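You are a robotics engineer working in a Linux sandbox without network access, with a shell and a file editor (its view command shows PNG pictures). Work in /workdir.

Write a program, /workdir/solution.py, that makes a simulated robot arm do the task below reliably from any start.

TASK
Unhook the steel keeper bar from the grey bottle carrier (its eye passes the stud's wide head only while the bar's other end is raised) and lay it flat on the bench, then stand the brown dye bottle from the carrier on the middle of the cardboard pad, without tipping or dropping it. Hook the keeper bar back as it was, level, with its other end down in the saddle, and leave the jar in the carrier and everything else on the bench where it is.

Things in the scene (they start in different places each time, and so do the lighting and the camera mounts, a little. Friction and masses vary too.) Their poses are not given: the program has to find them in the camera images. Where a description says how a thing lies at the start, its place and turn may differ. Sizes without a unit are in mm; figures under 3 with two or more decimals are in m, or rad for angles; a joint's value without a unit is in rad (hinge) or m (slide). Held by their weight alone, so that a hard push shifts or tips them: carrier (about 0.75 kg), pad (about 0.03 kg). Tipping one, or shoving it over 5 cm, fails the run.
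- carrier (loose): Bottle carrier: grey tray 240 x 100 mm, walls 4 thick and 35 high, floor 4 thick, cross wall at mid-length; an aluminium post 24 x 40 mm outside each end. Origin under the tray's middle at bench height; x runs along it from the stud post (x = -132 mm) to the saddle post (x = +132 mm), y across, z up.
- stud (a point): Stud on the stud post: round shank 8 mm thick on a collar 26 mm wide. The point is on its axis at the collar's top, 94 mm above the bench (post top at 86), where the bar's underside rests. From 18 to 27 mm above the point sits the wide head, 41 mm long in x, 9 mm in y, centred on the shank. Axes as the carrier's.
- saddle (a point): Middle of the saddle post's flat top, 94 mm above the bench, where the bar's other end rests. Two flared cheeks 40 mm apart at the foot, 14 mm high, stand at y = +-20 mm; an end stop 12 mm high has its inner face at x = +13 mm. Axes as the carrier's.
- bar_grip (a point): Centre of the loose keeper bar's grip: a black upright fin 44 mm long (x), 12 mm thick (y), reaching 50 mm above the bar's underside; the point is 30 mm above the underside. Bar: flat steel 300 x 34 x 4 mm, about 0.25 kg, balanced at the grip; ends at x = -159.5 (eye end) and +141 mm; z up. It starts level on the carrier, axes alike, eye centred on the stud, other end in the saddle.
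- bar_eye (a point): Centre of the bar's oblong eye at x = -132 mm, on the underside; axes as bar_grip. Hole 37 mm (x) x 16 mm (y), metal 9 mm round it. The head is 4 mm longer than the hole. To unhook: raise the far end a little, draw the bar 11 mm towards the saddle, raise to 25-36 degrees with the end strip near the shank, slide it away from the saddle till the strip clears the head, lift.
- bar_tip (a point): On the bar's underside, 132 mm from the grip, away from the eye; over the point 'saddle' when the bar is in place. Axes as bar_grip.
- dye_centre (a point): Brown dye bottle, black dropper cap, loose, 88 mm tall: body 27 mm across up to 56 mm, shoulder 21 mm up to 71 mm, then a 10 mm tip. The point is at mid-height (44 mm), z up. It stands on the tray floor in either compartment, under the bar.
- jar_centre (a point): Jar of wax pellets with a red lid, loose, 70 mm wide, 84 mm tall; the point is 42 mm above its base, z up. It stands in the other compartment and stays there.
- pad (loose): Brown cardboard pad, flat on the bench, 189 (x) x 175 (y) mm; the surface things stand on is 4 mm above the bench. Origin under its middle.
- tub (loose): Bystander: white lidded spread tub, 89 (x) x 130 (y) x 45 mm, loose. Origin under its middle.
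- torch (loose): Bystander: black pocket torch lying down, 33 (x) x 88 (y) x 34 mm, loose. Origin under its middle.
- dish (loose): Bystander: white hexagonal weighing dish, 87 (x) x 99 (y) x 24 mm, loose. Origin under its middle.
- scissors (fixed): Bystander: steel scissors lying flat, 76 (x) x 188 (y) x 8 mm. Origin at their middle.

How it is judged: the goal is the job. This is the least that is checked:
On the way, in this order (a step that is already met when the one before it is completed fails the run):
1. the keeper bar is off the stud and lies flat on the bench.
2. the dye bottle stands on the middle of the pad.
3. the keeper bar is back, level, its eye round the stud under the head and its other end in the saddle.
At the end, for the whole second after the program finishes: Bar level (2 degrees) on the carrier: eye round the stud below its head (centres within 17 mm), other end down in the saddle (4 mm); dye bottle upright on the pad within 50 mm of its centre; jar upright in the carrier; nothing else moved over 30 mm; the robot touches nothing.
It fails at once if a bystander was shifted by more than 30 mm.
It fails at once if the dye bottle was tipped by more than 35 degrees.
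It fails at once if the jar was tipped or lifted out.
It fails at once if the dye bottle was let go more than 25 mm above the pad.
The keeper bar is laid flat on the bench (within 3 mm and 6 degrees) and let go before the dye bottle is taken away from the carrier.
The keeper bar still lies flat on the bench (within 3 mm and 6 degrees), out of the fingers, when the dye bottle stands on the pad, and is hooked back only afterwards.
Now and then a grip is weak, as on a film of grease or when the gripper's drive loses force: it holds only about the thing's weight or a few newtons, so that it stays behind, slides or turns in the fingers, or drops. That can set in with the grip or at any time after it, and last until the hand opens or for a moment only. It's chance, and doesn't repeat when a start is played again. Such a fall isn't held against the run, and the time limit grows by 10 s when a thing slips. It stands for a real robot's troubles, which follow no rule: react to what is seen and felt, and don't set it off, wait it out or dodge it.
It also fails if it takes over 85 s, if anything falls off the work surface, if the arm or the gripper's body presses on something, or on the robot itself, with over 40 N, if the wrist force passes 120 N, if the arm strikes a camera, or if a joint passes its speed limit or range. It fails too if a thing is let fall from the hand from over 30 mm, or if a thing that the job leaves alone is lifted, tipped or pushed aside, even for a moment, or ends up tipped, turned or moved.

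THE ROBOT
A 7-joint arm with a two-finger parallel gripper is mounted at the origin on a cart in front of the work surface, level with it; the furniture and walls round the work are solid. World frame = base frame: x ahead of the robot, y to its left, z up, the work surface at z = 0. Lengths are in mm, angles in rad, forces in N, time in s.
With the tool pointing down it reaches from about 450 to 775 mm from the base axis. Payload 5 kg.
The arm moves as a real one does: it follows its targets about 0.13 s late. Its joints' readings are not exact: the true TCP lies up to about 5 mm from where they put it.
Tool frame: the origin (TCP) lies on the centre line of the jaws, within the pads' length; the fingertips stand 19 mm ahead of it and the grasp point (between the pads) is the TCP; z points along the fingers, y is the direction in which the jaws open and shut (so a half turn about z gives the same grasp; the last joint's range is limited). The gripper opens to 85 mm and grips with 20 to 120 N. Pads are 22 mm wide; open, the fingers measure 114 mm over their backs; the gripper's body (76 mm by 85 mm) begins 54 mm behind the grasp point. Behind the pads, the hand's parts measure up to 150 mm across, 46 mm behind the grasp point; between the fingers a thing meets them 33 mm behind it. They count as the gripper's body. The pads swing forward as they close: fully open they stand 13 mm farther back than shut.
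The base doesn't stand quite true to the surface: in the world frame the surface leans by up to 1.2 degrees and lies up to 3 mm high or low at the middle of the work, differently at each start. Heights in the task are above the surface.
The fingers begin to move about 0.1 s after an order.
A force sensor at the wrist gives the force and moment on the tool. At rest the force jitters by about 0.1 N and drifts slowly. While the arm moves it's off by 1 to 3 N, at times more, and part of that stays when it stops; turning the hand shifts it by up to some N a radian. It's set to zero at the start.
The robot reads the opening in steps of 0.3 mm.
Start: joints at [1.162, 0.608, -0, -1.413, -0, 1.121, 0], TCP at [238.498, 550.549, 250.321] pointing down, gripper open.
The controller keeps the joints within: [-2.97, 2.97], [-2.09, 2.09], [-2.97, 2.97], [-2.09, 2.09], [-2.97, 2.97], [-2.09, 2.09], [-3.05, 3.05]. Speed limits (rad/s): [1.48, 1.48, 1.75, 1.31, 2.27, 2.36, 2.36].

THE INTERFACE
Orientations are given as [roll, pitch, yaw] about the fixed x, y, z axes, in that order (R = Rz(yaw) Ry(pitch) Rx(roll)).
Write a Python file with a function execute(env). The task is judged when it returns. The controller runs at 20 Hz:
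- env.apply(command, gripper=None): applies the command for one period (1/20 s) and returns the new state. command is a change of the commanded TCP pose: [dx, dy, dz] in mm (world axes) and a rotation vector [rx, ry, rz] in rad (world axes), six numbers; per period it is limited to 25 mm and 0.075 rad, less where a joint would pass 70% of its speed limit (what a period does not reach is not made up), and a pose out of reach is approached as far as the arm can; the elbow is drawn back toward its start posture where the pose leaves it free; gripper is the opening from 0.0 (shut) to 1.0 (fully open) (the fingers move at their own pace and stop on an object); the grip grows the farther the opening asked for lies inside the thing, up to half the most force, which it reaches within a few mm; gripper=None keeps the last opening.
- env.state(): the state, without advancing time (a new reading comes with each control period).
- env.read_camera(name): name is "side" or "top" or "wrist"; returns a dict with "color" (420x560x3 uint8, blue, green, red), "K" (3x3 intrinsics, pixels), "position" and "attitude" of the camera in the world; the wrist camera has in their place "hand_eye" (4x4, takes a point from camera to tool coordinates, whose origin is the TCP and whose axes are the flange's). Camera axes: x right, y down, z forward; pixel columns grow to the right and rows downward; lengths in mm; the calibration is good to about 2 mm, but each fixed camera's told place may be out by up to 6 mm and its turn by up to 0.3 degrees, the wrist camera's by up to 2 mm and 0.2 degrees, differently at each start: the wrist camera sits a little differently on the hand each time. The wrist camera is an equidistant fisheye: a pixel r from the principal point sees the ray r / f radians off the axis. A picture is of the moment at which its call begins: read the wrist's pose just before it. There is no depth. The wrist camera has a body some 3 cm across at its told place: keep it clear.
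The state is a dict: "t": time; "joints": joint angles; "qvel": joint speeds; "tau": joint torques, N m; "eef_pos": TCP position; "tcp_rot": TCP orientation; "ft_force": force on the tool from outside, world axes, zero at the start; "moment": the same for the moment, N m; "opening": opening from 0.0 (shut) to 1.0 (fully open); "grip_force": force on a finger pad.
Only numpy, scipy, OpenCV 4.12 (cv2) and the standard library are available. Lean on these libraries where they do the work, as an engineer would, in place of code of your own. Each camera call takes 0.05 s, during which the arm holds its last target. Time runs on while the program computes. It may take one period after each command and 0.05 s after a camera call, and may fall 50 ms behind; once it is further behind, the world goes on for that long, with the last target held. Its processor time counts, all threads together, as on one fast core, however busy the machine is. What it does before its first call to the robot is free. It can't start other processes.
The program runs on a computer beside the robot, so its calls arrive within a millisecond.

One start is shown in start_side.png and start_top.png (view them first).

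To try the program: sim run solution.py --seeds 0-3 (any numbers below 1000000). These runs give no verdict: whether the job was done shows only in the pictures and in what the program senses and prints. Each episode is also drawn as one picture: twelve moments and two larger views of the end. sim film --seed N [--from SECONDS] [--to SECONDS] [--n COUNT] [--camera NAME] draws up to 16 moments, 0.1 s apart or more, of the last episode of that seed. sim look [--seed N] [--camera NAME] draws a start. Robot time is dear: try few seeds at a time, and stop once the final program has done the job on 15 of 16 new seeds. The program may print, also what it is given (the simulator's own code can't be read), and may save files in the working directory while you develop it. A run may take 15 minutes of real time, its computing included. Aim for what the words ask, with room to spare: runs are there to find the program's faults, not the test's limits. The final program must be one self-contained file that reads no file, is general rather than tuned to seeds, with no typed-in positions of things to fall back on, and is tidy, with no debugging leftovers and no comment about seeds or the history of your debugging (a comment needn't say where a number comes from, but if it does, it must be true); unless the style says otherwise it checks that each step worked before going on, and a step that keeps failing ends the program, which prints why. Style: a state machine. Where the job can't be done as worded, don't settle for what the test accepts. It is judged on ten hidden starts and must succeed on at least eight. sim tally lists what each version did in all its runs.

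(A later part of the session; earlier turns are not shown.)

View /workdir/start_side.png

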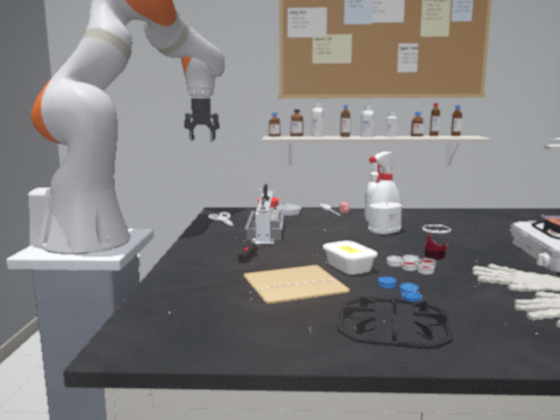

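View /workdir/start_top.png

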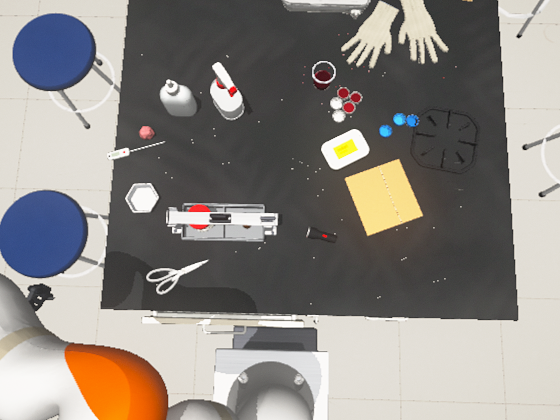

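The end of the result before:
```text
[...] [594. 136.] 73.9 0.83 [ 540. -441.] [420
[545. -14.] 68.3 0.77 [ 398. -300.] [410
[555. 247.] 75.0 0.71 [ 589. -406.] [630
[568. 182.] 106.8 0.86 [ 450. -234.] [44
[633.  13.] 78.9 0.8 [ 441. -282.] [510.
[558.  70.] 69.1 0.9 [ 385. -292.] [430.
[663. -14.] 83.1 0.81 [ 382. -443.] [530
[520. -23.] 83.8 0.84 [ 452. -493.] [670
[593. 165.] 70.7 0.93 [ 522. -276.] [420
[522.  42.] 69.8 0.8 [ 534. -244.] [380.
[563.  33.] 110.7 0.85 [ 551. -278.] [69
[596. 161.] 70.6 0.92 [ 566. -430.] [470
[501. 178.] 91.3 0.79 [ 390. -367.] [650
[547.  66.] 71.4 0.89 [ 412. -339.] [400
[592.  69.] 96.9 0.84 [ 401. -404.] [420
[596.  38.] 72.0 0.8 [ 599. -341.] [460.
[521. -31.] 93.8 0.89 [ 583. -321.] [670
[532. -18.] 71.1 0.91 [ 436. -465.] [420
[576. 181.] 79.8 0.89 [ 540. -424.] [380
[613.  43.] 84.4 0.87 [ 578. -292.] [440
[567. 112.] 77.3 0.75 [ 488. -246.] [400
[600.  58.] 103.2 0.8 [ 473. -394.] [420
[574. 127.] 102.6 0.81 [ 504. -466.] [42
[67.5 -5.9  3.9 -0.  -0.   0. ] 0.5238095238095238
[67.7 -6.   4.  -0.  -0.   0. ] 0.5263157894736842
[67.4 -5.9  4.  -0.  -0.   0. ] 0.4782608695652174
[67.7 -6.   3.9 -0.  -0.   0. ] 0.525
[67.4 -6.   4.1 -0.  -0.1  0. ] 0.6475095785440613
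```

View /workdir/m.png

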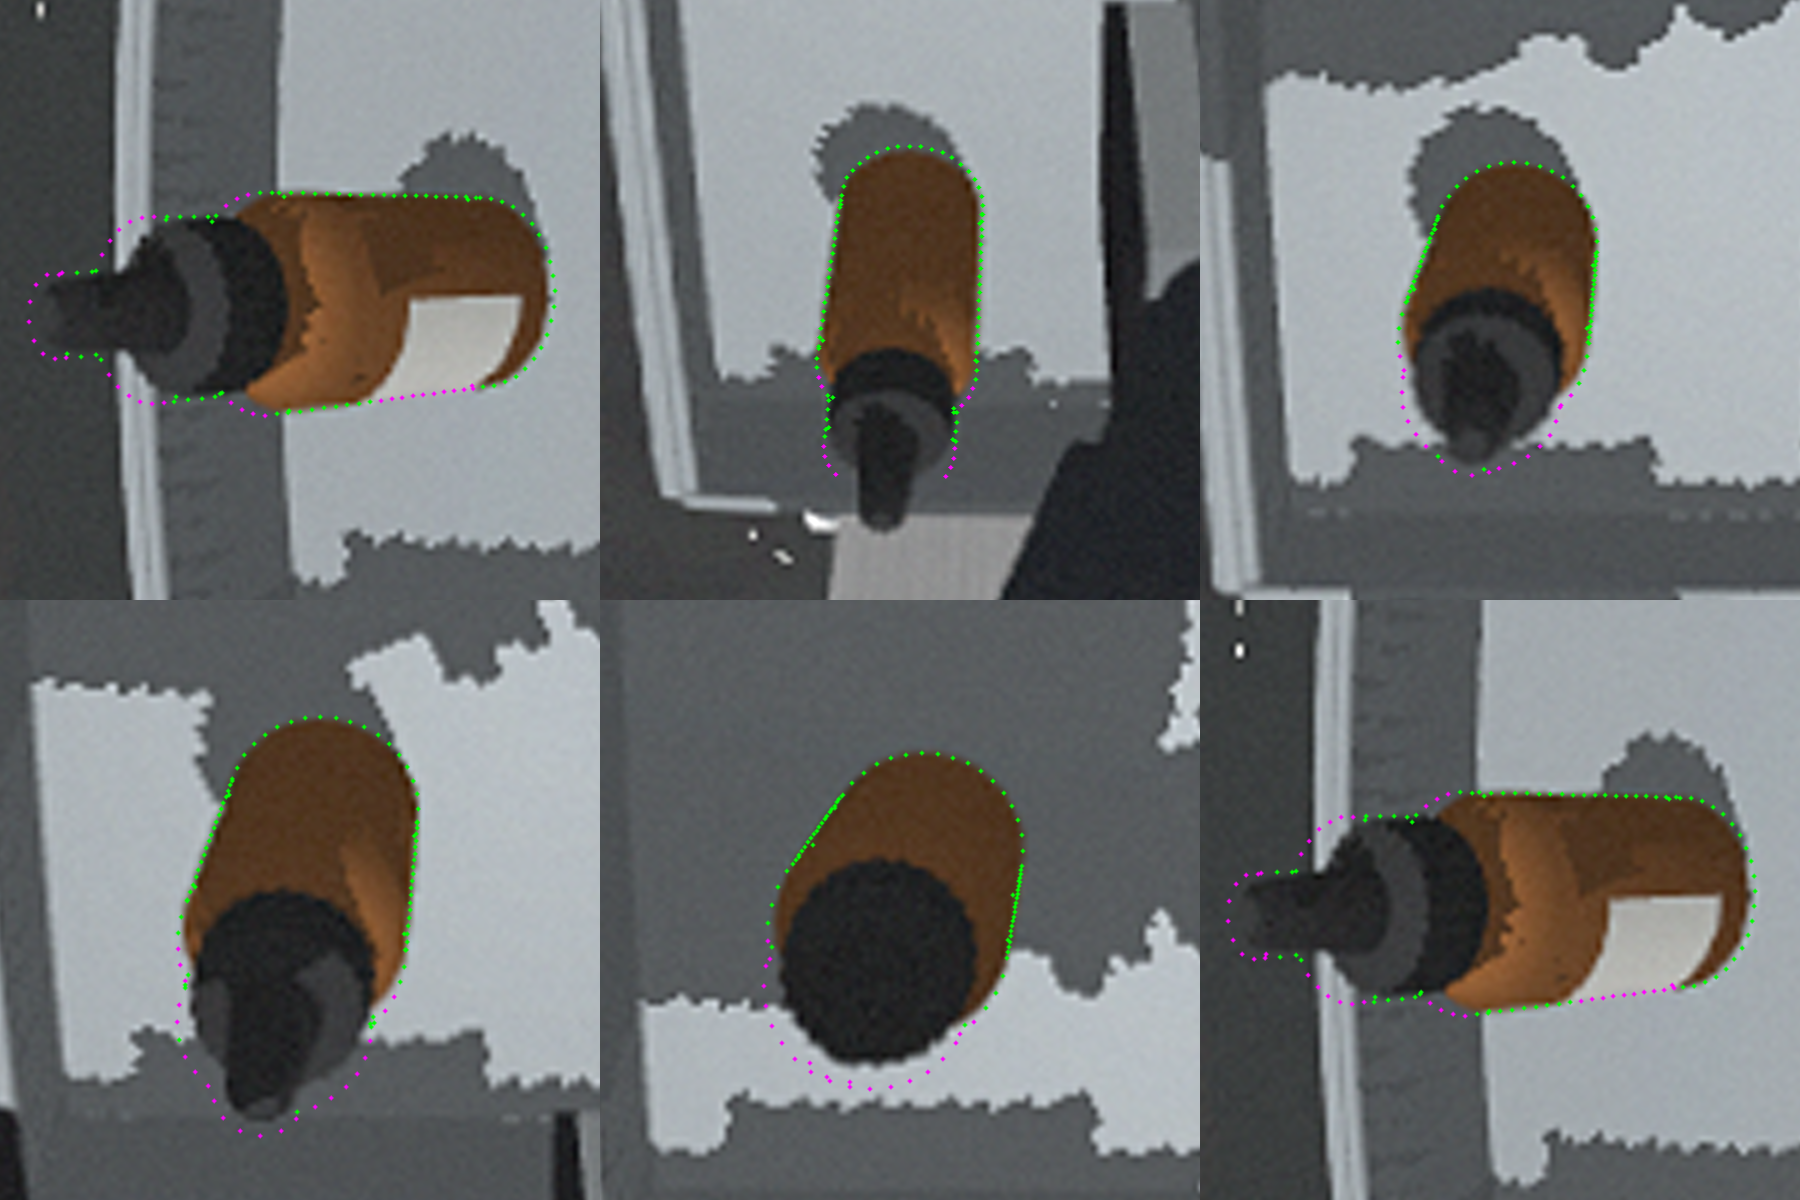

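```bash
cd /workdir; cat > t6.py <<'E'
from t5 import *
L,V=load('001a2f79')
C=pose((607.7,-13.1,4.4),0,-.83,68.11)
vs=[V(t) for t in (19.1,20.9,21.9,22.6,23.4)]
T=C@pose((67.5,-6,4))
p=np.array([13.3,1.5,45,10.3,54,66,4,86.])
def cost(p):
    M=Lathed([(p[0],p[1],p[2]),(p[3],p[4],p[5]),(p[6],p[5],p[7])]); U,q=fit(M,vs,T,(8,8,.1,.1,.1,.01),(2,2)); r=[]
    for v in vs:
        P,uv,n,c=M.edges(v,U); d,ok=match(v,uv,n,c,2); r+=list(np.where(ok,np.minimum(abs(d),1.5),1.5))
    return np.mean(r),q
for it in range(2):
  for i,st in enumerate([.2,.7,1.5,.2,1.5,1,.3,1]):
    c=[cost(p+k*st*np.eye(8)[i]) for k in (-2,-1,0,1,2)]; k=int(np.argmin([x[0] for x in c])); p[i]+=(k-2)*st
  print(p,c[k])
E
python3 t6.py
```

```text
[13.5  2.2 46.5 10.1 51.  66.   3.7 86. ] (np.float64(0.2693699164755986), np.float64(0.9212121212121213))
[13.5  2.2 46.5 10.1 48.  66.   3.7 86. ] (np.float64(0.26903749308776526), np.float64(0.9202453987730062))
```

```bash
cd /workdir; python3 - <<'E'
s=open('solution.py').read()
s=s.replace("[(13.5, 0, 50), (10.5, 56, 71), (4.5, 71, 87)])       # origin under its base\n","[(13.5, 2, 46.5), (10.2, 53, 66), (3.7, 66, 86)])     # as it looks; origin under its base\nPAD = Model([outline((-94.5, 94.5, -87.5, 87.5, 2, 4), 1, 5)], [])\n")
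s=s.replace("def free_room(",'''def jar_side(view, carrier):
    """+1 if the red lid is in the compartment at the saddle, -1 if in the one at the stud."""
    def redness(x):
        points = transform(carrier, grid(x + span(40, 4), span(40, 4), 88))
        color = sample(view.color, view.project(points)).astype(float)
        return (color[:, 2] > 2 * color[:, 1]).sum()
    return 1 if redness(60) > redness(-60) else -1


def spot_brown(view, near, half, height):
    """Centres of the largest patches of the bottle's brown within a square."""
    plan = Plan(view, near, half, height)
    blue, green, red = cv2.split(plan.color.astype(np.float32))
    brown = (red > 1.4 * green) & (green > 1.3 * blue) & (red > 35) & view.sees(plan.points).reshape(red.shape)
    labels, count = ndimage.label(brown, np.ones((3, 3)))
    areas = np.bincount(labels.ravel())[1:] * plan.CELL ** 2
    return [plan.place(ndimage.center_of_mass(labels == i + 1)) for i in np.argsort(-areas)[:2] if areas[i] > 60]


def free_room(''').replace("labels, count = ndimage","labels, _ = ndimage")
a=s.index("# ------------------------------------------------------------------- the arm")
s=s[:a]+'''# ------------------------------------------------------------------- the arm

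PERIOD = 0.05
STROKE = 85.0
FAST, LADEN, SLOW, THREADING = (280, 70), (230, 50), (110, 35), (45, 24)      # mm/s, degrees/s
BUMP = 18                          # N; no move in free space gives this much


class Abort(Exception):
    """The job cannot go on."""


class Upset(Exception):
    """Something went wrong during a move."""


class Arm:
    def __init__(self, env):
        self.env = env
        self.state = env.state()
        self.target = self.tcp

    @property
    def tcp(self):
        return pose(self.state['eef_pos'], *np.degrees(self.state['tcp_rot']))

    @property
    def gap(self):
        return self.state['opening'] * STROKE

    @property
    def force(self):
        return np.asarray(self.state['ft_force'])

    def step(self, T, gap=None):
        turn = Rot.from_matrix(T[:3, :3] @ self.target[:3, :3].T).as_rotvec()
        self.state = self.env.apply(np.r_[T[:3, 3] - self.target[:3, 3], turn], None if gap is None else gap / STROKE)
        self.target = T

    def wait(self, periods, watch=None):
        for _ in range(periods):
            self.step(self.target)
            if watch:
                watch()

    def settle(self, watch=None):
        """Wait until the arm is at rest."""
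        self.wait(3, watch)
        for _ in range(10):
            if np.abs(self.state['qvel']).max() < 0.012:
                break
            self.wait(1, watch)

    def halt(self, back=(0, 0, 0)):
        """Stop where the arm is now instead of running on to its target."""
        there = pose(back) @ self.tcp
        for _ in range(4):
            rest = difference(self.target, there)
            self.step(self.target @ offset(rest / max(1, norm(rest[:3]) / 14, norm(rest[3:]) / 3.5)))
        self.settle()

    def follow(self, poses, speed, watch=None, frame=np.eye(4), ramp=6):
        """Lead a frame fixed to the tool through the poses, with rounded corners."""
        poses = np.array([self.target @ frame, *poses])
        legs = np.array([difference(a, b) for a, b in zip(poses, poses[1:])])
        durations = np.maximum(norm(legs[:, :3], axis=1) / speed[0], norm(legs[:, 3:], axis=1) / speed[1])
        knots = np.r_[0, np.cumsum(durations + 1e-4)]
        times = np.linspace(0, knots[-1], int(knots[-1] / PERIOD) + 2)
        places = np.column_stack([np.interp(times, knots, c) for c in poses[:, :3, 3].T])
        turns = Slerp(knots, Rot.from_matrix(poses[:, :3, :3]))(times).as_matrix()
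        limit = BUMP + norm(self.force)
        for i in range(1, len(times) + ramp - 1):
            window = np.clip(np.arange(i - ramp + 1, i + 1), 0, len(times) - 1)
            T = np.eye(4)
            T[:3, :3] = Rot.from_matrix(turns[window]).mean().as_matrix()
            T[:3, 3] = places[window].mean(0)
            self.step(T @ inv(frame))
            if norm(self.force) > limit:
                raise Upset('the hand or its load bumped into something')
            if watch:
                watch()

    def go(self, poses, speed=FAST, watch=None, frame=np.eye(4)):
        """Move through free space and make up what the controller's limits took off."""
        for _ in range(3):
            self.follow(poses, speed, watch, frame)
            self.settle(watch)
            miss = difference(self.target, self.tcp)
            if norm(miss[:3]) < 0.7 and norm(miss[3:]) < 0.15:
                return
            print('DBG miss', miss.round(2))
            self.target, poses = self.tcp, poses[-1:]

    def touch_down(self, travel, watch):
        """Lower slowly until the load is felt to meet its support, or by the whole travel."""
        start, rest = self.target, self.force[2]
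        for depth in np.arange(0.4, travel + 1.5, 0.4):
            self.step(raised(start, -min(depth, travel)))
            if self.force[2] - rest > 3:
                print('DBG felt')
                return self.halt(back=(0, 0, 0.1))
            watch()

    def set_gap(self, gap):
        self.step(self.target, gap)

    def work_fingers(self, gap):
        """Open or close, and wait until the fingers have stopped."""
        self.set_gap(gap)
        self.wait(3)
        for _ in range(30):
            before = self.gap
            self.wait(2)
            if abs(self.gap - before) < 0.4:
                break

    def look(self):
        self.state = self.env.state()
        tcp, gap = self.tcp, self.gap
        return View(self.env.read_camera('wrist'), tcp, gap)


# ------------------------------------------------------------------- the job

def hand(p, lean=0):
    """Tool pose in a thing's frame: jaws across it, camera on its -x side, body leaning to +x."""
    return pose(p, pitch=lean) @ pose(roll=180, yaw=180)


BAR_GRIP = hand((0, 0, 32), 19)    # the lean keeps the eye in the wrist camera's picture
BAR_VIEWS = hand((-25, 0, 160), 4), hand((25, 0, 105), 17)
BOTTLE_GRIP_HEIGHT = 58
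OPEN_GAP = 46
CARRY_HEIGHT = 146                 # of the load's underside; clears the stud's head
TRAVEL_HEIGHT = 185                # of the empty hand; clears the hooked bar's fin
WEAK_GRIP = 12                     # N
WATCH_INTERVAL = 0.28
TRIES = 6

# How far each coordinate of a pose is expected to be off in a fit.
UPRIGHT = (15, 15, 15, 1, 1.5, 5)
ANYHOW = (15, 15, 15, 6, 10, 8)
ON_BENCH = (8, 8, 0.3, 0.05, 0.05, 3)
IN_FINGERS = (6, 0.5, 6, 0.3, 5, 0.2)


class Job:
    """State machine: every state is a method that returns the next state.

    A move that goes wrong raises Upset, and the machine goes on in the state self.on_upset.
    """

    def __init__(self, env):
        self.env, self.arm = env, Arm(env)
        self.failures = Counter()
        self.on_upset = None
        self.bottle_placed = False
        self.carrier = self.pad = self.bar = self.bottle = None      # latest poses
        self.hold = self.seen = None       # the load in the tool frame: best estimate, and as one picture shows it
        self.slips, self.looked = 0, 0.0   # since the last grasp

    def run(self):
        state = self.survey
        while state:
            self.say(state.__name__)
            try:
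                state = state()
            except Upset as why:
                force = self.arm.force
                self.arm.halt(back=force / norm(force) if norm(force) > 10 else (0, 0, 0))
                if self.on_upset is None:
                    raise Abort(why)
                state = self.retry(self.on_upset, str(why))
        self.say('done')

    def say(self, text):
        print(f"{self.arm.state['t']:5.1f} s  {text}")

    def retry(self, state, why):
        self.say(why)
        self.failures[why] += 1
        if self.failures[why] >= TRIES:
            raise Abort(why)
        return state

    def height(self, T):
        return transform(inv(self.carrier), T[:3, 3])[2]

    def on_bench(self, x, y, yaw):
        """Pose flat on the bench, whose plane is the carrier's underside."""
        local = transform(inv(self.carrier), (x, y, 0))
        return self.carrier @ pose((*local[:2], 0), yaw=yaw - angles(self.carrier)[2])

    def above(self, T, height):
        """T, raised if need be so that it is at least this high over the bench."""
        return raised(T, max(0, height - self.height(T)))

    def view_from(self, T):
        """Bring the empty hand to a pose, over everything if it is far, and take a picture."""
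        here, route = self.arm.target, [T]
        if norm(T[:2, 3] - here[:2, 3]) > 70:
            route = [self.above(here, TRAVEL_HEIGHT), self.above(T, TRAVEL_HEIGHT), T]
        self.arm.go(route)
        return self.arm.look()

    def let_go(self):
        """Open the fingers and draw them back along their length."""
        self.arm.work_fingers(OPEN_GAP)
        self.arm.follow([self.arm.target @ pose((0, 0, -55))], (160, 40), ramp=3)

    def feel_grip(self):
        if self.slips < 2 and self.arm.state['grip_force'] < WEAK_GRIP:
            self.slips = 2
            raise Upset('the grip went weak')

    # -- finding the carrier

    def survey(self):
        top = View(self.env.read_camera('top'))
        self.carrier, quality = spot_carrier(top)
        self.map = Plan(top, (560, 0), 660, 0)
        self.mapped_carrier, self.mapped_pad = self.carrier, spot_pad(self.map)
        if quality < 0.35 or self.mapped_pad is None:
            return self.retry(self.survey, 'the top camera does not show the carrier and the pad')
        self.room = free_room(self.map)
        self.bottle_side = -jar_side(top, self.carrier)
        return self.approach

    def approach(self):
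        """Swing over the carrier, turning the hand the way that keeps the last joint in range."""
        self.arm.set_gap(OPEN_GAP)
        ends = np.array([self.arm.target, self.carrier @ SEAT @ BAR_VIEWS[0]])
        bearing = np.degrees(np.arctan2(ends[:, 1, 3], ends[:, 0, 3]))
        twist = wrap(np.array([angles(T)[2] for T in ends]) - bearing)
        self.arm.go([pose(ends[:, :3, 3].mean(0), roll=180, yaw=(bearing + twist).mean()), ends[1]], (280, 82))
        return self.measure_carrier

    def measure_carrier(self):
        first = self.arm.look()
        T = search(LOADED_CARRIER, [first], self.carrier, grid(span(25, 2.5), span(25, 2.5), 0, 0, 0, span(2, 2)))
        T, _ = fit(LOADED_CARRIER, [first], T, UPRIGHT, (7, 5, 3))
        views = [first, self.view_from(T @ SEAT @ BAR_VIEWS[1])]
        T, quality = fit(LOADED_CARRIER, views, T, UPRIGHT, prior=pose(T[:3, 3], yaw=angles(T)[2]))
        self.say(f'DBG carrier {T[:3,3].round(1)} {angles(T).round(2)} q {quality:.2f} {difference(self.carrier,T).round(1)}')
        if quality < 0.5:
            return self.retry(self.approach, 'the carrier is not recognised from close by')
        self.carrier, self.bar = T, T @ SEAT
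        map_error = (T - self.mapped_carrier)[:2, 3]
        spot = choose_lay_spot(self.map, self.room, T, map_error)
        if spot is None:
            raise Abort('there is no free place on the bench for the bar')
        self.lay_spot = self.on_bench(*spot)
        self.pad = self.on_bench(*(self.mapped_pad[:2, 3] + map_error), angles(self.mapped_pad)[2])
        self.bottle = T @ pose((60 * self.bottle_side, 0, 4))
        return self.grasp_bar

    def update_carrier(self, views):
        """Follow the carrier if it has been nudged; False if it is not recognised."""
        cover = [(BAR, self.bar)]
        shifted = search(CARRIER, views, self.carrier, grid(span(16, 2), span(16, 2), 0, 0, 0, span(6, 2)), cover)
        (T, quality), (U, better) = (fit(CARRIER, views, start, ON_BENCH, cover=cover) for start in (self.carrier, shifted))
        if better > quality + 0.1:
            T, quality = U, better
        self.say(f'DBG upd carrier {difference(self.carrier,T).round(2)} q {quality:.2f}')
        if quality > 0.4:
            self.carrier = T
        return quality > 0.4

    # -- the bar: where it is

    def eye_state(self, bar):
        """The eye against the stud: (x, z, slope) and (y, roll, yaw)."""
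        E = inv(self.carrier @ STUD) @ bar @ EYE
        roll, pitch, yaw = angles(E)
        return np.array([E[0, 3], E[2, 3], -pitch]), np.array([E[1, 3], roll, yaw])

    def bar_pose(self, state, aside=(0, 0, 0)):
        (x, z, slope), (y, roll, yaw) = state, aside
        return self.carrier @ STUD @ pose((x, y, z), roll, -slope, yaw) @ inv(EYE)

    def bar_at_stud(self):
        (x, z, _), (y, _, _) = self.eye_state(self.bar)
        return abs(x) < 30 and abs(y) < 12 and -10 < z < 48

    def bar_hooked(self):
        (x, z, slope), (y, _, _) = self.eye_state(self.bar)
        tip = transform(inv(self.carrier @ SEAT) @ self.bar, (132, 0, 0))
        return abs(x) < 8 and abs(y) < 6 and abs(z) < 4 and abs(slope) < 1.5 and abs(tip[1]) < 5 and abs(tip[2]) < 4.5

    def bar_flat(self):
        T = inv(self.carrier) @ self.bar
        roll, pitch, _ = angles(T)
        return abs(T[2, 3]) < 7 and abs(pitch) < 2 and abs(roll) < 5

    def hook_route(self, outward):
        """Bar poses that join the unhooking way with the least rubbing and follow it out or in."""
        state, aside = self.eye_state(self.bar)
        costs = []
        for point in UNHOOKING:
            rubbing = np.exp(-hook_clearance(np.linspace(state, point, 30))).mean()
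            costs.append(norm((point - state) * (1, 1, 0.6)) * (0.1 + rubbing))
        if abs(aside[2]) > 1.5:        # lift the far end over the cheeks before swinging it into line
            costs[:2] = np.inf, np.inf
        k = int(np.argmin(costs))
        rest = UNHOOKING[k:] if outward else UNHOOKING[k::-1]
        return [self.bar_pose(rest[0], aside)] + [self.bar_pose(point) for point in rest]

    def search_fallen_bar(self, views):
        """Best fit among all the ways the bar may lie near where it was last known."""
        heading, cover, fits = angles(self.bar)[2], [(CARRIER, self.carrier)], []
        for height in (5, 55, 100):
            for xy, yaw in spot_bars(Plan(views[0], self.bar[:2, 3], 270, height), heading + span(48, 4), 2):
                for pitch in (0, -12, 12, -26, 26) if height > 5 else (0,):
                    T = raised(self.on_bench(*xy, yaw), height - 5) @ pose(pitch=pitch)
                    T = search(BAR, views, T, grid(span(12, 4), span(9, 3), span(21, 7), 0, 0, span(2, 2)), cover)
                    fits.append(fit(BAR, views, T, ANYHOW, (9, 6, 4, 3, 2), cover))
        return fit(BAR, views, max(fits, key=lambda f: f[1])[0], ANYHOW, cover=cover)

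    def inspect_bar(self):
        """Look at the bar, which is out of the hand, and go on according to where it lies."""
        self.on_upset = self.release_bar
        level = self.above(pose(self.bar[:3, 3], yaw=angles(self.bar)[2]), 40)
        views = [self.view_from(level @ T) for T in BAR_VIEWS]
        bar, quality = fit(BAR, views, self.bar, ANYHOW, (7, 5, 3, 2, 2), [(CARRIER, self.carrier)])
        if quality < 0.65:
            bar, quality = max((bar, quality), self.search_fallen_bar(views), key=lambda f: f[1])
        self.say(f'DBG inspect {difference(self.bar,bar).round(2)} q {quality:.2f} {np.concatenate(self.eye_state(bar)).round(1)}')
        if quality < 0.45:
            return self.retry(self.inspect_bar, 'the bar is not to be seen')
        moved, self.bar = norm((bar - self.bar)[:2, 3]), bar
        if moved > 25:
            return self.retry(self.inspect_bar, 'the bar is not where it was left')
        if self.bar_flat():
            flat = self.on_bench(*bar[:2, 3], angles(bar)[2])
            self.bar, _ = fit(BAR, views, bar, (10, 10, 5, 0.3, 0.15, 5), (2, 2), [(CARRIER, self.carrier)], flat)
            return self.grasp_bar if self.bottle_placed else self.inspect_bottle
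        self.update_carrier(views)
        if self.bottle_placed and self.bar_hooked():
            return None
        if np.abs(angles(self.bar)[:2]).max() > 40:
            raise Abort('the bar lies so that its fin cannot be gripped')
        return self.retry(self.grasp_bar, 'the bar is not yet where it belongs')

    # -- the bar: moving it

    def grasp_bar(self):
        arm, grip, cover = self.arm, self.bar @ BAR_GRIP, [(CARRIER, self.carrier)]
        self.on_upset = self.release_bar
        arm.go([grip @ pose((0, 0, -50)), grip], SLOW)
        arm.work_fingers(0)
        view = arm.look()
        held, _ = fit(BAR, [view], self.bar, (0.5, 3, 0.3, 1, 0.1, 2), (7, 4, 2, 2), cover)
        seen, quality = fit(BAR, [view], held, IN_FINGERS, (4, 2, 2), cover)
        self.say(f'DBG grasp gap {arm.gap:.1f} f {arm.state["grip_force"]:.1f} {difference(self.bar,held).round(2)} {difference(held,seen).round(2)} q {quality:.2f} F {arm.force.round(1)}')
        if abs(arm.gap - 12) > 4 or quality < 0.4 or arm.state['grip_force'] < WEAK_GRIP:
            return self.retry(self.release_bar, 'no firm grip on the bar')
        if abs(difference(held, seen)[4]) > 1.5:       # the fingers turned it as they closed
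            held = seen
        self.hold, self.seen = inv(view.tcp) @ held, inv(view.tcp) @ seen
        self.slips, self.looked, self.on_upset = 0, arm.state['t'], self.recover_bar
        return self.choose_bar_move

    def check_bar_hold(self):
        """Measure the bar in the fingers; returns a complaint if it has shifted."""
        view, cover = self.arm.look(), [(CARRIER, self.carrier)]
        self.looked = self.arm.state['t']
        before = view.tcp @ self.seen
        now, quality = fit(BAR, [view], before, IN_FINGERS, (4, 2, 2), cover)
        if quality < 0.6:
            T = search(BAR, [view], before, grid(span(12, 2), 0, span(15, 3) - 9, 0, span(21, 3), 0), cover)
            T, better = fit(BAR, [view], T, IN_FINGERS, cover=cover)
            if better > quality + 0.15:
                now, quality = T, better
        shift = difference(before, now)
        if quality<.7 or norm(shift)>1.2: self.say(f'DBG hold {shift.round(1)} q {quality:.2f} eye {np.concatenate(self.eye_state(view.tcp @ self.hold)).round(1)} F {self.arm.force.round(1)} g {self.arm.state["grip_force"]:.0f}')
        if quality < 0.35:
            return 'the bar is not seen in the fingers' if self.slips < 2 else None
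        if norm(shift[:3]) > 2.5 or norm(difference(before @ EYE, now @ EYE)[:3]) > 2.5:
            self.hold, self.seen = self.hold @ offset(shift), self.seen @ offset(shift)
            self.bar = view.tcp @ self.hold
            return 'the bar shifted in the fingers'
        return None

    def feel_bar(self):
        if self.arm.gap < 7:
            raise Upset('the bar left the fingers')
        self.bar = self.arm.tcp @ self.hold
        self.feel_grip()

    def watch_bar(self):
        self.feel_bar()
        complaint = self.arm.state['t'] - self.looked > WATCH_INTERVAL and self.check_bar_hold()
        if complaint:
            self.slips += 1
            raise Upset(complaint)

    def recover_bar(self):
        """After an upset: go on with the bar as it now sits, or let go of it if it is down."""
        if self.arm.gap < 7:
            return self.release_bar
        if self.check_bar_hold():
            self.slips += 1
        self.bar = self.arm.tcp @ self.hold
        if self.slips >= 2 and (self.bar_hooked() or self.bar_flat()):
            return self.release_bar
        if self.bar_at_stud():
            self.update_carrier([self.arm.look()])
        return self.choose_bar_move

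    def choose_bar_move(self):
        """Head for where the bar belongs or, with a failing grip, for the nearest support."""
        self.bar = self.arm.tcp @ self.hold
        to_carrier = self.bottle_placed
        if self.slips >= 2:
            to_carrier = self.bar_at_stud() and (self.bottle_placed or self.eye_state(self.bar)[0][1] < 30)
        if self.bar_at_stud():
            return self.hook if to_carrier else self.unhook
        return self.bring_to_stud if to_carrier else self.lay_bar

    def carry_bar(self, destination):
        """Carry the bar, level and over everything, to the destination."""
        route = [destination]
        if norm((destination - self.bar)[:2, 3]) > 25 or abs(wrap(angles(destination)[2] - angles(self.bar)[2])) > 8:
            level = pose(self.bar[:3, 3], yaw=angles(self.bar)[2])
            route = [self.above(T, CARRY_HEIGHT + 10) for T in (level, destination)] + route
            if self.height(self.bar) < CARRY_HEIGHT:
                route.insert(0, self.above(self.bar, CARRY_HEIGHT))
        self.arm.go(route, LADEN, self.watch_bar, self.hold)

    def thread(self, outward):
        """Lead the eye off or onto the stud, watching the grip and the force."""
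        arm, rest = self.arm, self.arm.force

        def watch():
            self.watch_bar()
            if norm(arm.force) > min(norm(rest), 8) + 9:
                raise Upset('the bar caught on the carrier')

        arm.follow(self.hook_route(outward), THREADING, watch, self.hold, ramp=3)
        arm.settle(self.feel_bar)

    def unhook(self):
        self.thread(outward=True)
        return self.choose_bar_move

    def lay_bar(self):
        self.carry_bar(raised(self.lay_spot, 18))
        self.arm.go([raised(self.lay_spot, 5)], SLOW, self.watch_bar, self.hold)
        self.arm.touch_down(11, self.feel_bar)
        self.bar = self.arm.tcp @ self.hold
        self.say(f'DBG touch {difference(self.lay_spot,self.bar).round(1)} {self.arm.force.round(1)}')
        return self.release_bar

    def bring_to_stud(self):
        self.carry_bar(self.bar_pose(UNHOOKING[-1] + (0, 4, 0)))
        if not self.update_carrier([self.arm.look()]):
            return self.retry(self.choose_bar_move, 'the stud is not recognised')
        self.arm.go([self.bar_pose(UNHOOKING[-1])], SLOW, self.watch_bar, self.hold)
        return self.hook

    def hook(self):
        self.thread(outward=False)
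        return self.release_bar

    def release_bar(self):
        self.on_upset = self.release_bar
        self.let_go()
        return self.inspect_bar

    # -- the bottle

    def in_tray(self, xy):
        x, y, _ = transform(inv(self.carrier), (*xy, 0))
        return abs(x) < 120 and abs(y) < 50

    def standing_at(self, xy):
        """Pose of the bottle standing on whatever is at this place."""
        heading = angles(self.carrier)[2]
        x, y, _ = transform(inv(self.pad), (*xy, 0))
        if abs(x) < 95 and abs(y) < 88:
            return self.pad @ pose((x, y, 4), yaw=heading - angles(self.pad)[2])
        return raised(self.on_bench(*xy, heading), 4 * self.in_tray(xy))

    def inspect_bottle(self):
        """Look for the bottle, which is out of the hand, and go on according to where it stands."""
        self.on_upset = self.release_bottle
        expected = self.standing_at(self.bottle[:2, 3])
        view = self.view_from(expected @ hand((0, 0, 160)))
        if self.in_tray(expected[:2, 3]):
            self.update_carrier([view])
        fits = [(expected, 0.0)]
        for xy in spot_brown(view, expected[:2, 3], 180, expected[2, 3] + 22):
            T = search(BOTTLE, [view], self.standing_at(xy), grid(span(18, 1.5), span(18, 1.5), 0, 0, 0, 0))
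            fits.append(fit(BOTTLE, [view], self.standing_at(T[:2, 3]), (8, 8, 0.5, 0.2, 0.2, 0.01)))
        bottle, quality = max(fits, key=lambda f: f[1])
        self.say(f'DBG bottle {difference(expected,bottle).round(1)} q {quality:.2f}')
        if quality < 0.5:
            return self.retry(self.inspect_bottle, 'the bottle is not seen standing')
        self.bottle = bottle
        self.bottle_placed = norm((bottle - self.pad)[:2, 3]) < 25
        return self.inspect_bar if self.bottle_placed else self.grasp_bottle

    def grasp_bottle(self):
        arm = self.arm
        lean = -10 * np.sign(transform(inv(self.carrier), self.bottle[:3, 3])[0])      # away from the nearer post
        grip = self.bottle @ hand((0, 0, BOTTLE_GRIP_HEIGHT), lean * self.in_tray(self.bottle[:2, 3]))
        arm.go([self.above(grip, 150), raised(grip, 45), grip], SLOW)
        arm.work_fingers(0)
        view = arm.look()
        seen, quality = fit(BOTTLE, [view], self.bottle, (0.3, 3, 3, 0.5, 0.1, 0.01))
        self.say(f'DBG grasp gap {arm.gap:.1f} f {arm.state["grip_force"]:.1f} {difference(self.bottle,seen).round(2)} q {quality:.2f} F {arm.force.round(1)}')
        if abs(arm.gap - 27) > 3 or arm.state['grip_force'] < WEAK_GRIP:
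            return self.retry(self.release_bottle, 'no firm grip on the bottle')
        self.hold, self.seen = inv(view.tcp) @ self.bottle, inv(view.tcp) @ seen
        self.slips, self.looked, self.on_upset = 0, arm.state['t'], self.recover_bottle
        return self.carry_bottle

    def check_bottle_hold(self):
        """Measure how far the bottle has slid down in the fingers; returns a complaint if it has."""
        view = self.arm.look()
        self.looked = self.arm.state['t']
        before, sigma = view.tcp @ self.seen, (0.3, 1, 4, 0.5, 0.1, 0.01)
        now, quality = fit(BOTTLE, [view], before, sigma, (3, 2))
        if quality < 0.5:
            T = search(BOTTLE, [view], before, grid(0, 0, -np.arange(0, 45, 1.5), 0, 0, 0))
            T, better = fit(BOTTLE, [view], T, sigma, (3, 2))
            if better > quality + 0.2:
                now, quality = T, better
        slide = difference(before, now)[2]
        self.say(f'DBG bhold {difference(before,now).round(1)} q {quality:.2f} gap {self.arm.gap:.1f} g {self.arm.state["grip_force"]:.0f}')
        if quality > 0.5 and slide < -4:
            self.hold, self.seen = self.hold @ pose((0, 0, slide)), self.seen @ pose((0, 0, slide))
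            return 'the bottle slid in the fingers'
        return None

    def feel_bottle(self):
        if self.arm.gap < 5:
            raise Upset('the bottle left the fingers')
        self.bottle = self.arm.tcp @ self.hold

    def watch_bottle(self):
        self.feel_bottle()
        self.feel_grip()
        complaint = self.arm.state['t'] - self.looked > WATCH_INTERVAL and self.check_bottle_hold()
        if complaint:
            self.slips += 1
            raise Upset(complaint)

    def recover_bottle(self):
        if self.arm.gap < 5:
            return self.release_bottle
        self.check_bottle_hold()
        self.bottle = self.arm.tcp @ self.hold
        if norm((self.bottle - self.bottle_origin)[:2, 3]) < 10:
            return self.return_bottle
        return self.carry_bottle

    def carry_bottle(self):
        goal = raised(self.standing_at(self.pad[:2, 3]), 22)
        route = [goal]
        if norm((goal - self.bottle)[:2, 3]) > 25:
            route = [self.above(T, CARRY_HEIGHT) for T in (self.bottle, goal)] + route
        self.arm.go(route, LADEN, self.watch_bottle, self.hold)
        return self.place_bottle

    def stand_bottle(self, place):
        self.arm.go([raised(place, 5)], SLOW, self.feel_bottle, self.hold)
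        self.arm.touch_down(11, self.feel_bottle)
        self.bottle = self.arm.tcp @ self.hold
        self.say(f'DBG touch {difference(place,self.bottle).round(1)} {self.arm.force.round(1)}')
        return self.release_bottle

    def place_bottle(self):
        view, cover = self.arm.look(), [(BOTTLE, self.bottle)]
        T = search(PAD, [view], self.pad, grid(span(20, 2.5), span(20, 2.5), 0, 0, 0, span(3, 3)), cover)
        T, quality = fit(PAD, [view], T, (10, 10, 5, 0.3, 0.3, 5), (7, 5, 3, 2), cover)
        self.say(f'DBG pad {difference(self.pad,T).round(1)} q {quality:.2f}')
        if quality > 0.6 and abs(T[2, 3] - self.pad[2, 3]) < 10:
            self.pad = T
        return self.stand_bottle(self.standing_at(self.pad[:2, 3]))

    def return_bottle(self):
        return self.stand_bottle(self.bottle_origin)

    def release_bottle(self):
        self.on_upset = self.release_bottle
        self.let_go()
        return self.inspect_bottle


def execute(env):
    try:
        Job(env).run()
    except Abort as why:
        print(f'Stopped: {why}')
'''
s=s.replace("        self.hold, self.seen = inv(view.tcp) @ self.bottle,","        self.bottle_origin = self.bottle\n        self.hold, self.seen = inv(view.tcp) @ self.bottle,")
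open('solution.py','w').write(s)
E
sed -i "s/^def execute(env):/def execute(env):\n    np.set_printoptions(suppress=True)/" dev.py
sim run dev.py --seeds 1-3
```

```text
seed 1: ran (26.12 s, 0.12 s of it while the program computed)
  peaks (forces smoothed over 0.04 s; joint_speed as a share of its limit): {'wrist_N': 7.63, 'joint_speed': 0.51}
  printed:
      0.0 s  survey
      0.0 s  approach
      3.4 s  measure_carrier
      4.6 s  DBG carrier [569.5  29.8   0.6] [  0.76  -0.38 110.87] q 0.90 [-4.7 -4.7  0.6  0.8 -0.4  0.2]
      4.6 s  grasp_bar
      6.8 s  DBG grasp gap 11.2 f 58.9 [ 0.01 -1.75  0.03 -0.23  0.03  0.05] [ 0.08 -0.15 -1.96 -0.01  0.84 -0.05] q 0.84 F [-1.8  1.5  3.1]
      6.8 s  choose_bar_move
      6.8 s  unhook
      9.8 s  DBG hold [-0.2  0.  -0.3 -0.   1.6  0. ] q 0.83 eye [ 6.5 20.7 34.3  0.1  0.  -0. ] F [-0.8  0.7 -2.2] g 58
     10.7 s  the bar shifted in the fingers
     10.7 s  recover_bar
     10.8 s  DBG upd carrier [-0.8   0.13  0.23 -0.   -0.   -0.04] q 0.87
     10.8 s  choose_bar_move
     10.8 s  unhook
     11.0 s  DBG hold [-0.2 -0.  -0.5 -0.   1.5 -0. ] q 0.80 eye [ 6.  22.2 33.7 -0.1  0.   0. ] F [-1.3  1.4 -2.6] g 58
     11.4 s  the bar shifted in the fingers
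     11.4 s  recover_bar
     11.5 s  DBG upd carrier [-0.15 -0.04  0.21 -0.   -0.   -0.03] q 0.90
     11.5 s  choose_bar_move
     11.5 s  hook
     11.7 s  DBG hold [-0.2  0.   0.1 -0.   1.4 -0.1] q 0.75 eye [ 5.7 22.9 33.3 -0.   0.   0. ] F [-1.  -0.  -2.5] g 58
     12.2 s  the bar shifted in the fingers
     12.2 s  recover_bar
     12.2 s  DBG upd carrier [ 0.05  0.05  0.18 -0.    0.    0.02] q 0.91
     12.2 s  choose_bar_move
     12.2 s  hook
     12.5 s  DBG hold [-0.4 -0.  -0.5 -0.   1.7 -0.1] q 0.66 eye [ 5.1 23.7 33.   0.1  0.1 -0.1] F [-1.3  0.1  4.7] g 59
     12.9 s  the bar shifted in the fingers
     12.9 s  recover_bar
     12.9 s  DBG hold [-0.2 -0.1 -0.1  0.   0.  -0.1] q 0.67 eye [ 3.1 26.3 31.4  0.3  0.2 -0.2] F [-1.3  1.3 -1.5] g 59
     12.9 s  DBG upd carrier [-0.17  0.03  0.16 -0.   -0.    0.  ] q 0.77
     12.9 s  choose_bar_move
     12.9 s  hook
     13.2 s  DBG hold [-0.  -0.1  1.5 -0.  -4.8  0.1] q 0.84 eye [ 4.6 24.6 32.6  0.1  0.1 -0.2] F [-1.2 -0.   6.4] g 60
     13.6 s  the bar shifted in the fingers
     13.6 s  recover_bar
     13.6 s  DBG upd carrier [ 0.03 -0.01  0.13  0.   -0.   -0.01] q 0.76
     13.6 s  choose_bar_move
     13.6 s  hook
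     13.9 s  DBG hold [-0.1  0.   0.1 -0.   0.2  0.1] q 0.68 eye [ 9.3 17.  36.1 -0.   0.1 -0.1] F [-0.4 -0.1 -2.5] g 58
     15.4 s  DBG hold [-0.1 -0.1 -1.4  0.   0.9 -0. ] q 0.84 eye [ 8.3 12.3 14.7  0.2  0.  -0. ] F [-0.6  0.3 -2.7] g 58
     15.7 s  DBG hold [-0.1 -0.  -1.5 -0.   0.9 -0. ] q 0.86 eye [ 7.9 10.  10.9  0.1  0.  -0. ] F [-1.6  1.6 -2.6] g 58
     16.0 s  DBG hold [-0.  -0.  -1.7 -0.   1.  -0. ] q 0.86 eye [ 3.8  7.   7.6  0.1  0.  -0. ] F [-1.5  0.7 -2.5] g 58
     16.3 s  DBG hold [ 0.  -0.  -2.  -0.   1.2  0. ] q 0.86 eye [-0.   4.5  4.3  0.2  0.  -0. ] F [-0.9  1.7 -2.8] g 58
     16.6 s  DBG hold [ 0.1 -0.  -1.9 -0.   1.2 -0. ] q 0.92 eye [ 0.1  1.6  0.9  0.1  0.  -0. ] F [-1.4  1.8 -3.3] g 58
     16.8 s  release_bar
     17.8 s  inspect_bar
     19.7 s  DBG inspect [-0.04  0.04 -1.37 -1.06  0.36  0.18] q 0.98 [ 0.1 -0.1 -0.3 -0.3 -1.   0.2]
     19.7 s  DBG upd carrier [ 0.75 -0.36 -0.18  0.03 -0.01  0.08] q 0.79
     19.7 s  the bar is not yet where it belongs
     19.7 s  grasp_bar
     21.4 s  DBG grasp gap 11.2 f 59.3 [ 0.04 -1.62 -0.15 -0.17 -0.03 -0.06] [ 0.02 -0.24 -3.68 -0.02  1.36 -0.04] q 0.88 F [-1.9  1.6  5. ]
     21.4 s  choose_bar_move
     21.4 s  unhook
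     23.2 s  DBG hold [-0.1 -0.1  1.2 -0.  -0.5 -0. ] q 0.86 eye [ 8.6 13.8 17.5  0.1  0.  -0. ] F [-0.5  0.8 -2.9] g 58
     23.5 s  DBG hold [-0.1 -0.1  1.7 -0.  -0.7 -0. ] q 0.92 eye [ 8.8 15.9 21.5  0.1  0.  -0. ] F [-1.   1.2 -3.2] g 58
     23.8 s  DBG hold [-0.1 -0.1  1.6 -0.  -0.6 -0. ] q 0.89 eye [ 8.7 17.8 25.5  0.1  0.  -0. ] F [-0.3  0.4 -2.7] g 58
     24.1 s  DBG hold [-0.1 -0.   2.5 -0.  -0.9 -0. ] q 0.84 eye [ 8.3 19.3 29.7  0.1  0.  -0. ] F [-1.2  0.8 -2.4] g 58
     24.4 s  DBG hold [-0.2  0.   1.7 -0.   0.7 -0. ] q 0.80 eye [ 7.3 20.5 33.8  0.1  0.  -0. ] F [-0.7  0.3 -2.6] g 58
     24.8 s  the bar shifted in the fingers
    Stopped: the bar shifted in the fingers
    LOG 001a5eda
seed 2: ran (42.93 s, 0.23 s of it while the program computed)
  peaks (forces smoothed over 0.04 s; joint_speed as a share of its limit): {'wrist_N': 26.06, 'joint_speed': 0.54}
  printed:
      0.0 s  survey
      0.0 s  approach
      3.6 s  measure_carrier
      4.8 s  DBG carrier [528.7 -13.3  -0.6] [ 0.14 -1.12 71.41] q 0.92 [ 3.2  4.3 -0.6  0.1 -1.1  0.3]
      4.8 s  grasp_bar
      7.0 s  DBG grasp gap 11.2 f 58.5 [ 0.07 -0.15  0.17 -0.1   0.06 -0.15] [ 0.11 -0.06 -0.84  0.02  0.52 -0.03] q 0.93 F [-0.6  0.7  4. ]
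      7.0 s  choose_bar_move
      7.0 s  unhook
      9.1 s  DBG hold [-0.  -0.2 -1.4  0.   0.5 -0.1] q 0.89 eye [ 8.7 16.6 22.8  0.2  0.  -0. ] F [-0.1 -0.8 -3.1] g 58
      9.4 s  DBG hold [-0.1 -0.2 -1.7  0.   0.6 -0.1] q 0.92 eye [ 8.5 18.4 26.9  0.2  0.  -0. ] F [-0.3  0.4 -2.4] g 58
      9.7 s  DBG hold [-0.1 -0.2 -1.4  0.   0.5 -0. ] q 0.84 eye [ 8.  19.8 31.2  0.2  0.  -0. ] F [ 0.  -0.3 -2.9] g 58
     10.0 s  DBG hold [-0.3 -0.1 -0.9 -0.   1.3 -0.1] q 0.88 eye [ 5.2 20.8 34.6  0.1  0.  -0. ] F [-0.8  0.6 -2. ] g 58
     11.4 s  choose_bar_move
     11.4 s  lay_bar
     11.8 s  DBG hold [-0.1 -0.3 -1.6  0.   0.6 -0.1] q 0.86 eye [-21.5  63.   29.1   0.6   0.1  -0.1] F [-0.9 -1.4 -2.7] g 58
     12.7 s  DBG hold [ 0.  -0.1 -1.4  0.   0.6  0. ] q 0.95 eye [-19.1 118.1  -0.6  24.4  -0.1  -0.1] F [ 1.6 -1.  -1.9] g 58
     13.3 s  DBG hold [ 0.  -0.1 -1.2  0.   0.5  0. ] q 1.00 eye [ 45.9  80.6  -0.3 109.1  -0.   -0. ] F [ 0.   0.5 -3. ] g 58
     13.6 s  DBG hold [ 0.  -0.1 -1.2  0.   0.5  0. ] q 1.00 eye [ 72.2  53.7  -0.  143.5  -0.    0. ] F [-1.1  0.4 -0.9] g 58
    DBG felt
     17.1 s  DBG touch [-0.   0.1 -0.8  0.   0.  -0. ] [-0.9 -0.3  0.1]
     17.1 s  release_bar
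     18.0 s  inspect_bar
     20.0 s  DBG inspect [-0.15  0.01 -0.1  -1.39  0.07  0.14] q 0.99 [ 74.1 -94.7  -0.1 150.   -1.4   0.1]
     20.0 s  inspect_bottle
     21.3 s  DBG upd carrier [-0.06 -0.37  0.26 -0.    0.    0.03] q 0.88
     21.3 s  DBG bottle [-1.1  1.6  0.3 -0.  -0.   0. ] q 0.95
     21.3 s  grasp_bottle
     23.3 s  DBG grasp gap 23.9 f 58.3 [-0.09 -0.01  1.16 -0.04  0.   -0.  ] q 0.85 F [-2.7 -0.3 10.6]
     23.3 s  no firm grip on the bottle
     23.3 s  release_bottle
     24.2 s  inspect_bottle
     25.0 s  DBG upd carrier [-0.1   0.05  0.22 -0.    0.   -0.02] q 0.88
     25.0 s  DBG bottle [-0.1  0.2  0.2 -0.  -0.  -0. ] q 0.99
     25.0 s  grasp_bottle
     27.0 s  DBG grasp gap 23.9 f 58.3 [-0.1   0.01  1.26 -0.01  0.   -0.  ] q 0.83 F [-3.2 -1.1 10.5]
     27.0 s  no firm grip on the bottle
     27.0 s  release_bottle
     27.9 s  inspect_bottle
     28.6 s  DBG upd carrier [-0.16 -0.01  0.18 -0.    0.    0.02] q 0.88
     28.6 s  DBG bottle [ 0.1  0.3  0.1 -0.  -0.   0. ] q 0.99
     28.6 s  grasp_bottle
     30.6 s  DBG grasp gap 23.9 f 58.3 [-0.09  0.    1.11  0.    0.   -0.  ] q 0.88 F [-2.7 -0.2 10.2]
     30.6 s  no firm grip on the bottle
     30.6 s  release_bottle
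     31.5 s  inspect_bottle
     32.3 s  DBG upd carrier [ 0.14  0.01  0.12 -0.    0.   -0.02] q 0.88
     32.3 s  DBG bottle [ 0.   0.3  0.  -0.  -0.  -0. ] q 1.00
     32.3 s  grasp_bottle
     34.3 s  DBG grasp gap 23.9 f 58.3 [-0.1   0.05  1.11  0.02  0.   -0.  ] q 0.85 F [-2.8 -0.5 10.1]
     34.3 s  no firm grip on the bottle
     34.3 s  release_bottle
     35.2 s  inspect_bottle
     35.9 s  DBG upd carrier [-0.19  0.01  0.11 -0.    0.    0.  ] q 0.88
     35.9 s  DBG bottle [ 0.1  0.3 -0.  -0.  -0.   0. ] q 0.95
     35.9 s  grasp_bottle
     37.9 s  DBG grasp gap 23.9 f 58.3 [-0.1   0.04  1.1   0.01  0.   -0.  ] q 0.85 F [-2.6 -0.8 10.9]
     37.9 s  no firm grip on the bottle
     37.9 s  release_bottle
     38.8 s  inspect_bottle
     39.6 s  DBG upd carrier [ 0.08  0.01  0.06 -0.    0.    0.01] q 0.88
     39.6 s  DBG bottle [ 0.1  0.3 -0.  -0.  -0.   0. ] q 0.95
     39.6 s  grasp_bottle
     41.6 s  DBG grasp gap 23.9 f 58.3 [-0.09  0.03  1.07 -0.    0.   -0.  ] q 0.85 F [-2.5 -0.5 10.5]
     41.6 s  no firm grip on the bottle
    Stopped: no firm grip on the bottle
    LOG 001a889d
seed 3: ran (26.99 s, 0.24 s of it while the program computed)
  peaks (forces smoothed over 0.04 s; joint_speed as a share of its limit): {'wrist_N': 6.38, 'joint_speed': 0.52}
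  printed:
      0.0 s  survey
      0.0 s  approach
      3.6 s  measure_carrier
      4.8 s  DBG carrier [524.9 -23.   -1.3] [-1.43 -0.35 93.98] q 0.91 [ 7.7 -4.5 -1.3 -1.4 -0.3  0.2]
      4.8 s  grasp_bar
      7.1 s  DBG grasp gap 11.2 f 58.4 [-0.   -0.33 -0.02 -0.04  0.01 -0.06] [ 0.04 -0.16 -2.08  0.02  0.83 -0.04] q 0.81 F [-0.4 -0.1  4. ]
      7.1 s  choose_bar_move
      7.1 s  unhook
     10.1 s  DBG hold [-0.2  0.  -0.2  0.   1.4 -0.1] q 0.89 eye [ 5.3 20.8 34.6  0.1  0.  -0. ] F [-0.1 -0.5 -3.1] g 58
     11.0 s  the bar shifted in the fingers
     11.0 s  recover_bar
     11.0 s  DBG upd carrier [-1.34 -0.1   0.14  0.    0.    0.04] q 0.52
     11.0 s  choose_bar_move
     11.0 s  unhook
     11.3 s  DBG hold [-0.1 -0.  -0.4  0.   1.4 -0.1] q 0.77 eye [ 5.6 22.  34.1  0.4  0.1 -0.1] F [-0.8 -0.1 -3.5] g 58
     11.8 s  the bar shifted in the fingers
     11.8 s  recover_bar
     11.8 s  DBG upd carrier [0.17 0.03 0.09 0.   0.   0.  ] q 0.65
     11.8 s  choose_bar_move
     11.8 s  hook
     12.1 s  DBG hold [-0.2 -0.  -0.5  0.   1.8 -0.1] q 0.70 eye [ 5.5 22.6 33.7  0.4  0.1 -0.1] F [-0.1 -1.3 -3.1] g 58
     12.5 s  the bar shifted in the fingers
     12.5 s  recover_bar
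     12.5 s  DBG hold [ 0.  -0.1 -0.4  0.   0.2 -0. ] q 0.67 eye [ 3.4 25.4 31.9  0.7  0.2 -0.3] F [-0.3 -0.5 -3. ] g 58
     12.6 s  DBG upd carrier [-0.29  0.03  0.16  0.    0.   -0.  ] q 0.43
     12.6 s  choose_bar_move
     12.6 s  hook
     12.8 s  DBG hold [ 0.2  0.   1.9  0.  -4.2  0.2] q 0.80 eye [ 5.1 23.7 33.   0.5  0.2 -0.2] F [-0.8 -0.8  1.5] g 59
     13.3 s  the bar shifted in the fingers
     13.3 s  recover_bar
     13.3 s  DBG upd carrier [ 0.12  0.04  0.12  0.    0.   -0.01] q 0.50
     13.3 s  choose_bar_move
     13.3 s  hook
     13.6 s  DBG hold [-0.1  0.  -0.1 -0.   0.1  0.1] q 0.68 eye [ 8.3 18.8 36.   0.3  0.1 -0.1] F [-0.  -1.8 -4.2] g 58
     16.0 s  DBG hold [-0.1 -0.  -1.3  0.   0.5  0. ] q 0.83 eye [ 0.2  5.   5.1  0.2  0.  -0. ] F [ 0.1 -1.5 -3.2] g 58
     16.3 s  DBG hold [-0.1 -0.  -1.6  0.   0.6  0. ] q 0.81 eye [-0.   2.3  1.4  0.1  0.  -0. ] F [-0.4 -0.5 -2.5] g 58
     16.6 s  release_bar
     17.6 s  inspect_bar
     19.8 s  DBG inspect [-0.22 -0.07 -1.56 -0.35  0.41  0.16] q 0.94 [-0.2 -0.2 -0.4 -0.4 -0.3  0.2]
     19.8 s  DBG upd carrier [ 1.05 -0.32 -0.07 -0.   -0.01 -0.06] q 0.85
     19.8 s  the bar is not yet where it belongs
     19.8 s  grasp_bar
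     21.6 s  DBG grasp gap 11.2 f 58.3 [ 0.17 -0.27 -0.17 -0.01 -0.04 -0.04] [-0.01 -0.09 -1.2  -0.    0.38 -0.01] q 0.87 F [-0.8 -0.   4.1]
     21.6 s  choose_bar_move
     21.6 s  unhook
     24.6 s  DBG hold [-0.2  0.  -0.3  0.   1.7 -0.1] q 0.87 eye [ 6.5 20.7 34.3  0.1  0.  -0. ] F [ 0.1 -0.6 -2.1] g 58
     25.0 s  the bar shifted in the fingers
     25.0 s  recover_bar
     25.0 s  DBG upd carrier [-1.    0.22  0.08  0.01 -0.    0.06] q 0.74
     25.0 s  choose_bar_move
     25.0 s  unhook
     25.3 s  DBG hold [-0.2 -0.  -0.4  0.   1.5 -0.1] q 0.73 eye [ 6.1 22.4 33.6  0.2  0.1 -0.1] F [ 0.4  0.3 -2.9] g 58
     25.7 s  the bar shifted in the fingers
    Stopped: the bar shifted in the fingers
    LOG 001a1531
seed 1 drawn, picture: /workdir/pics/film_29_1.png
seed 2 drawn, picture: /workdir/pics/film_29_2.png
seed 3 drawn, picture: /workdir/pics/film_29_3.png
3 run
```

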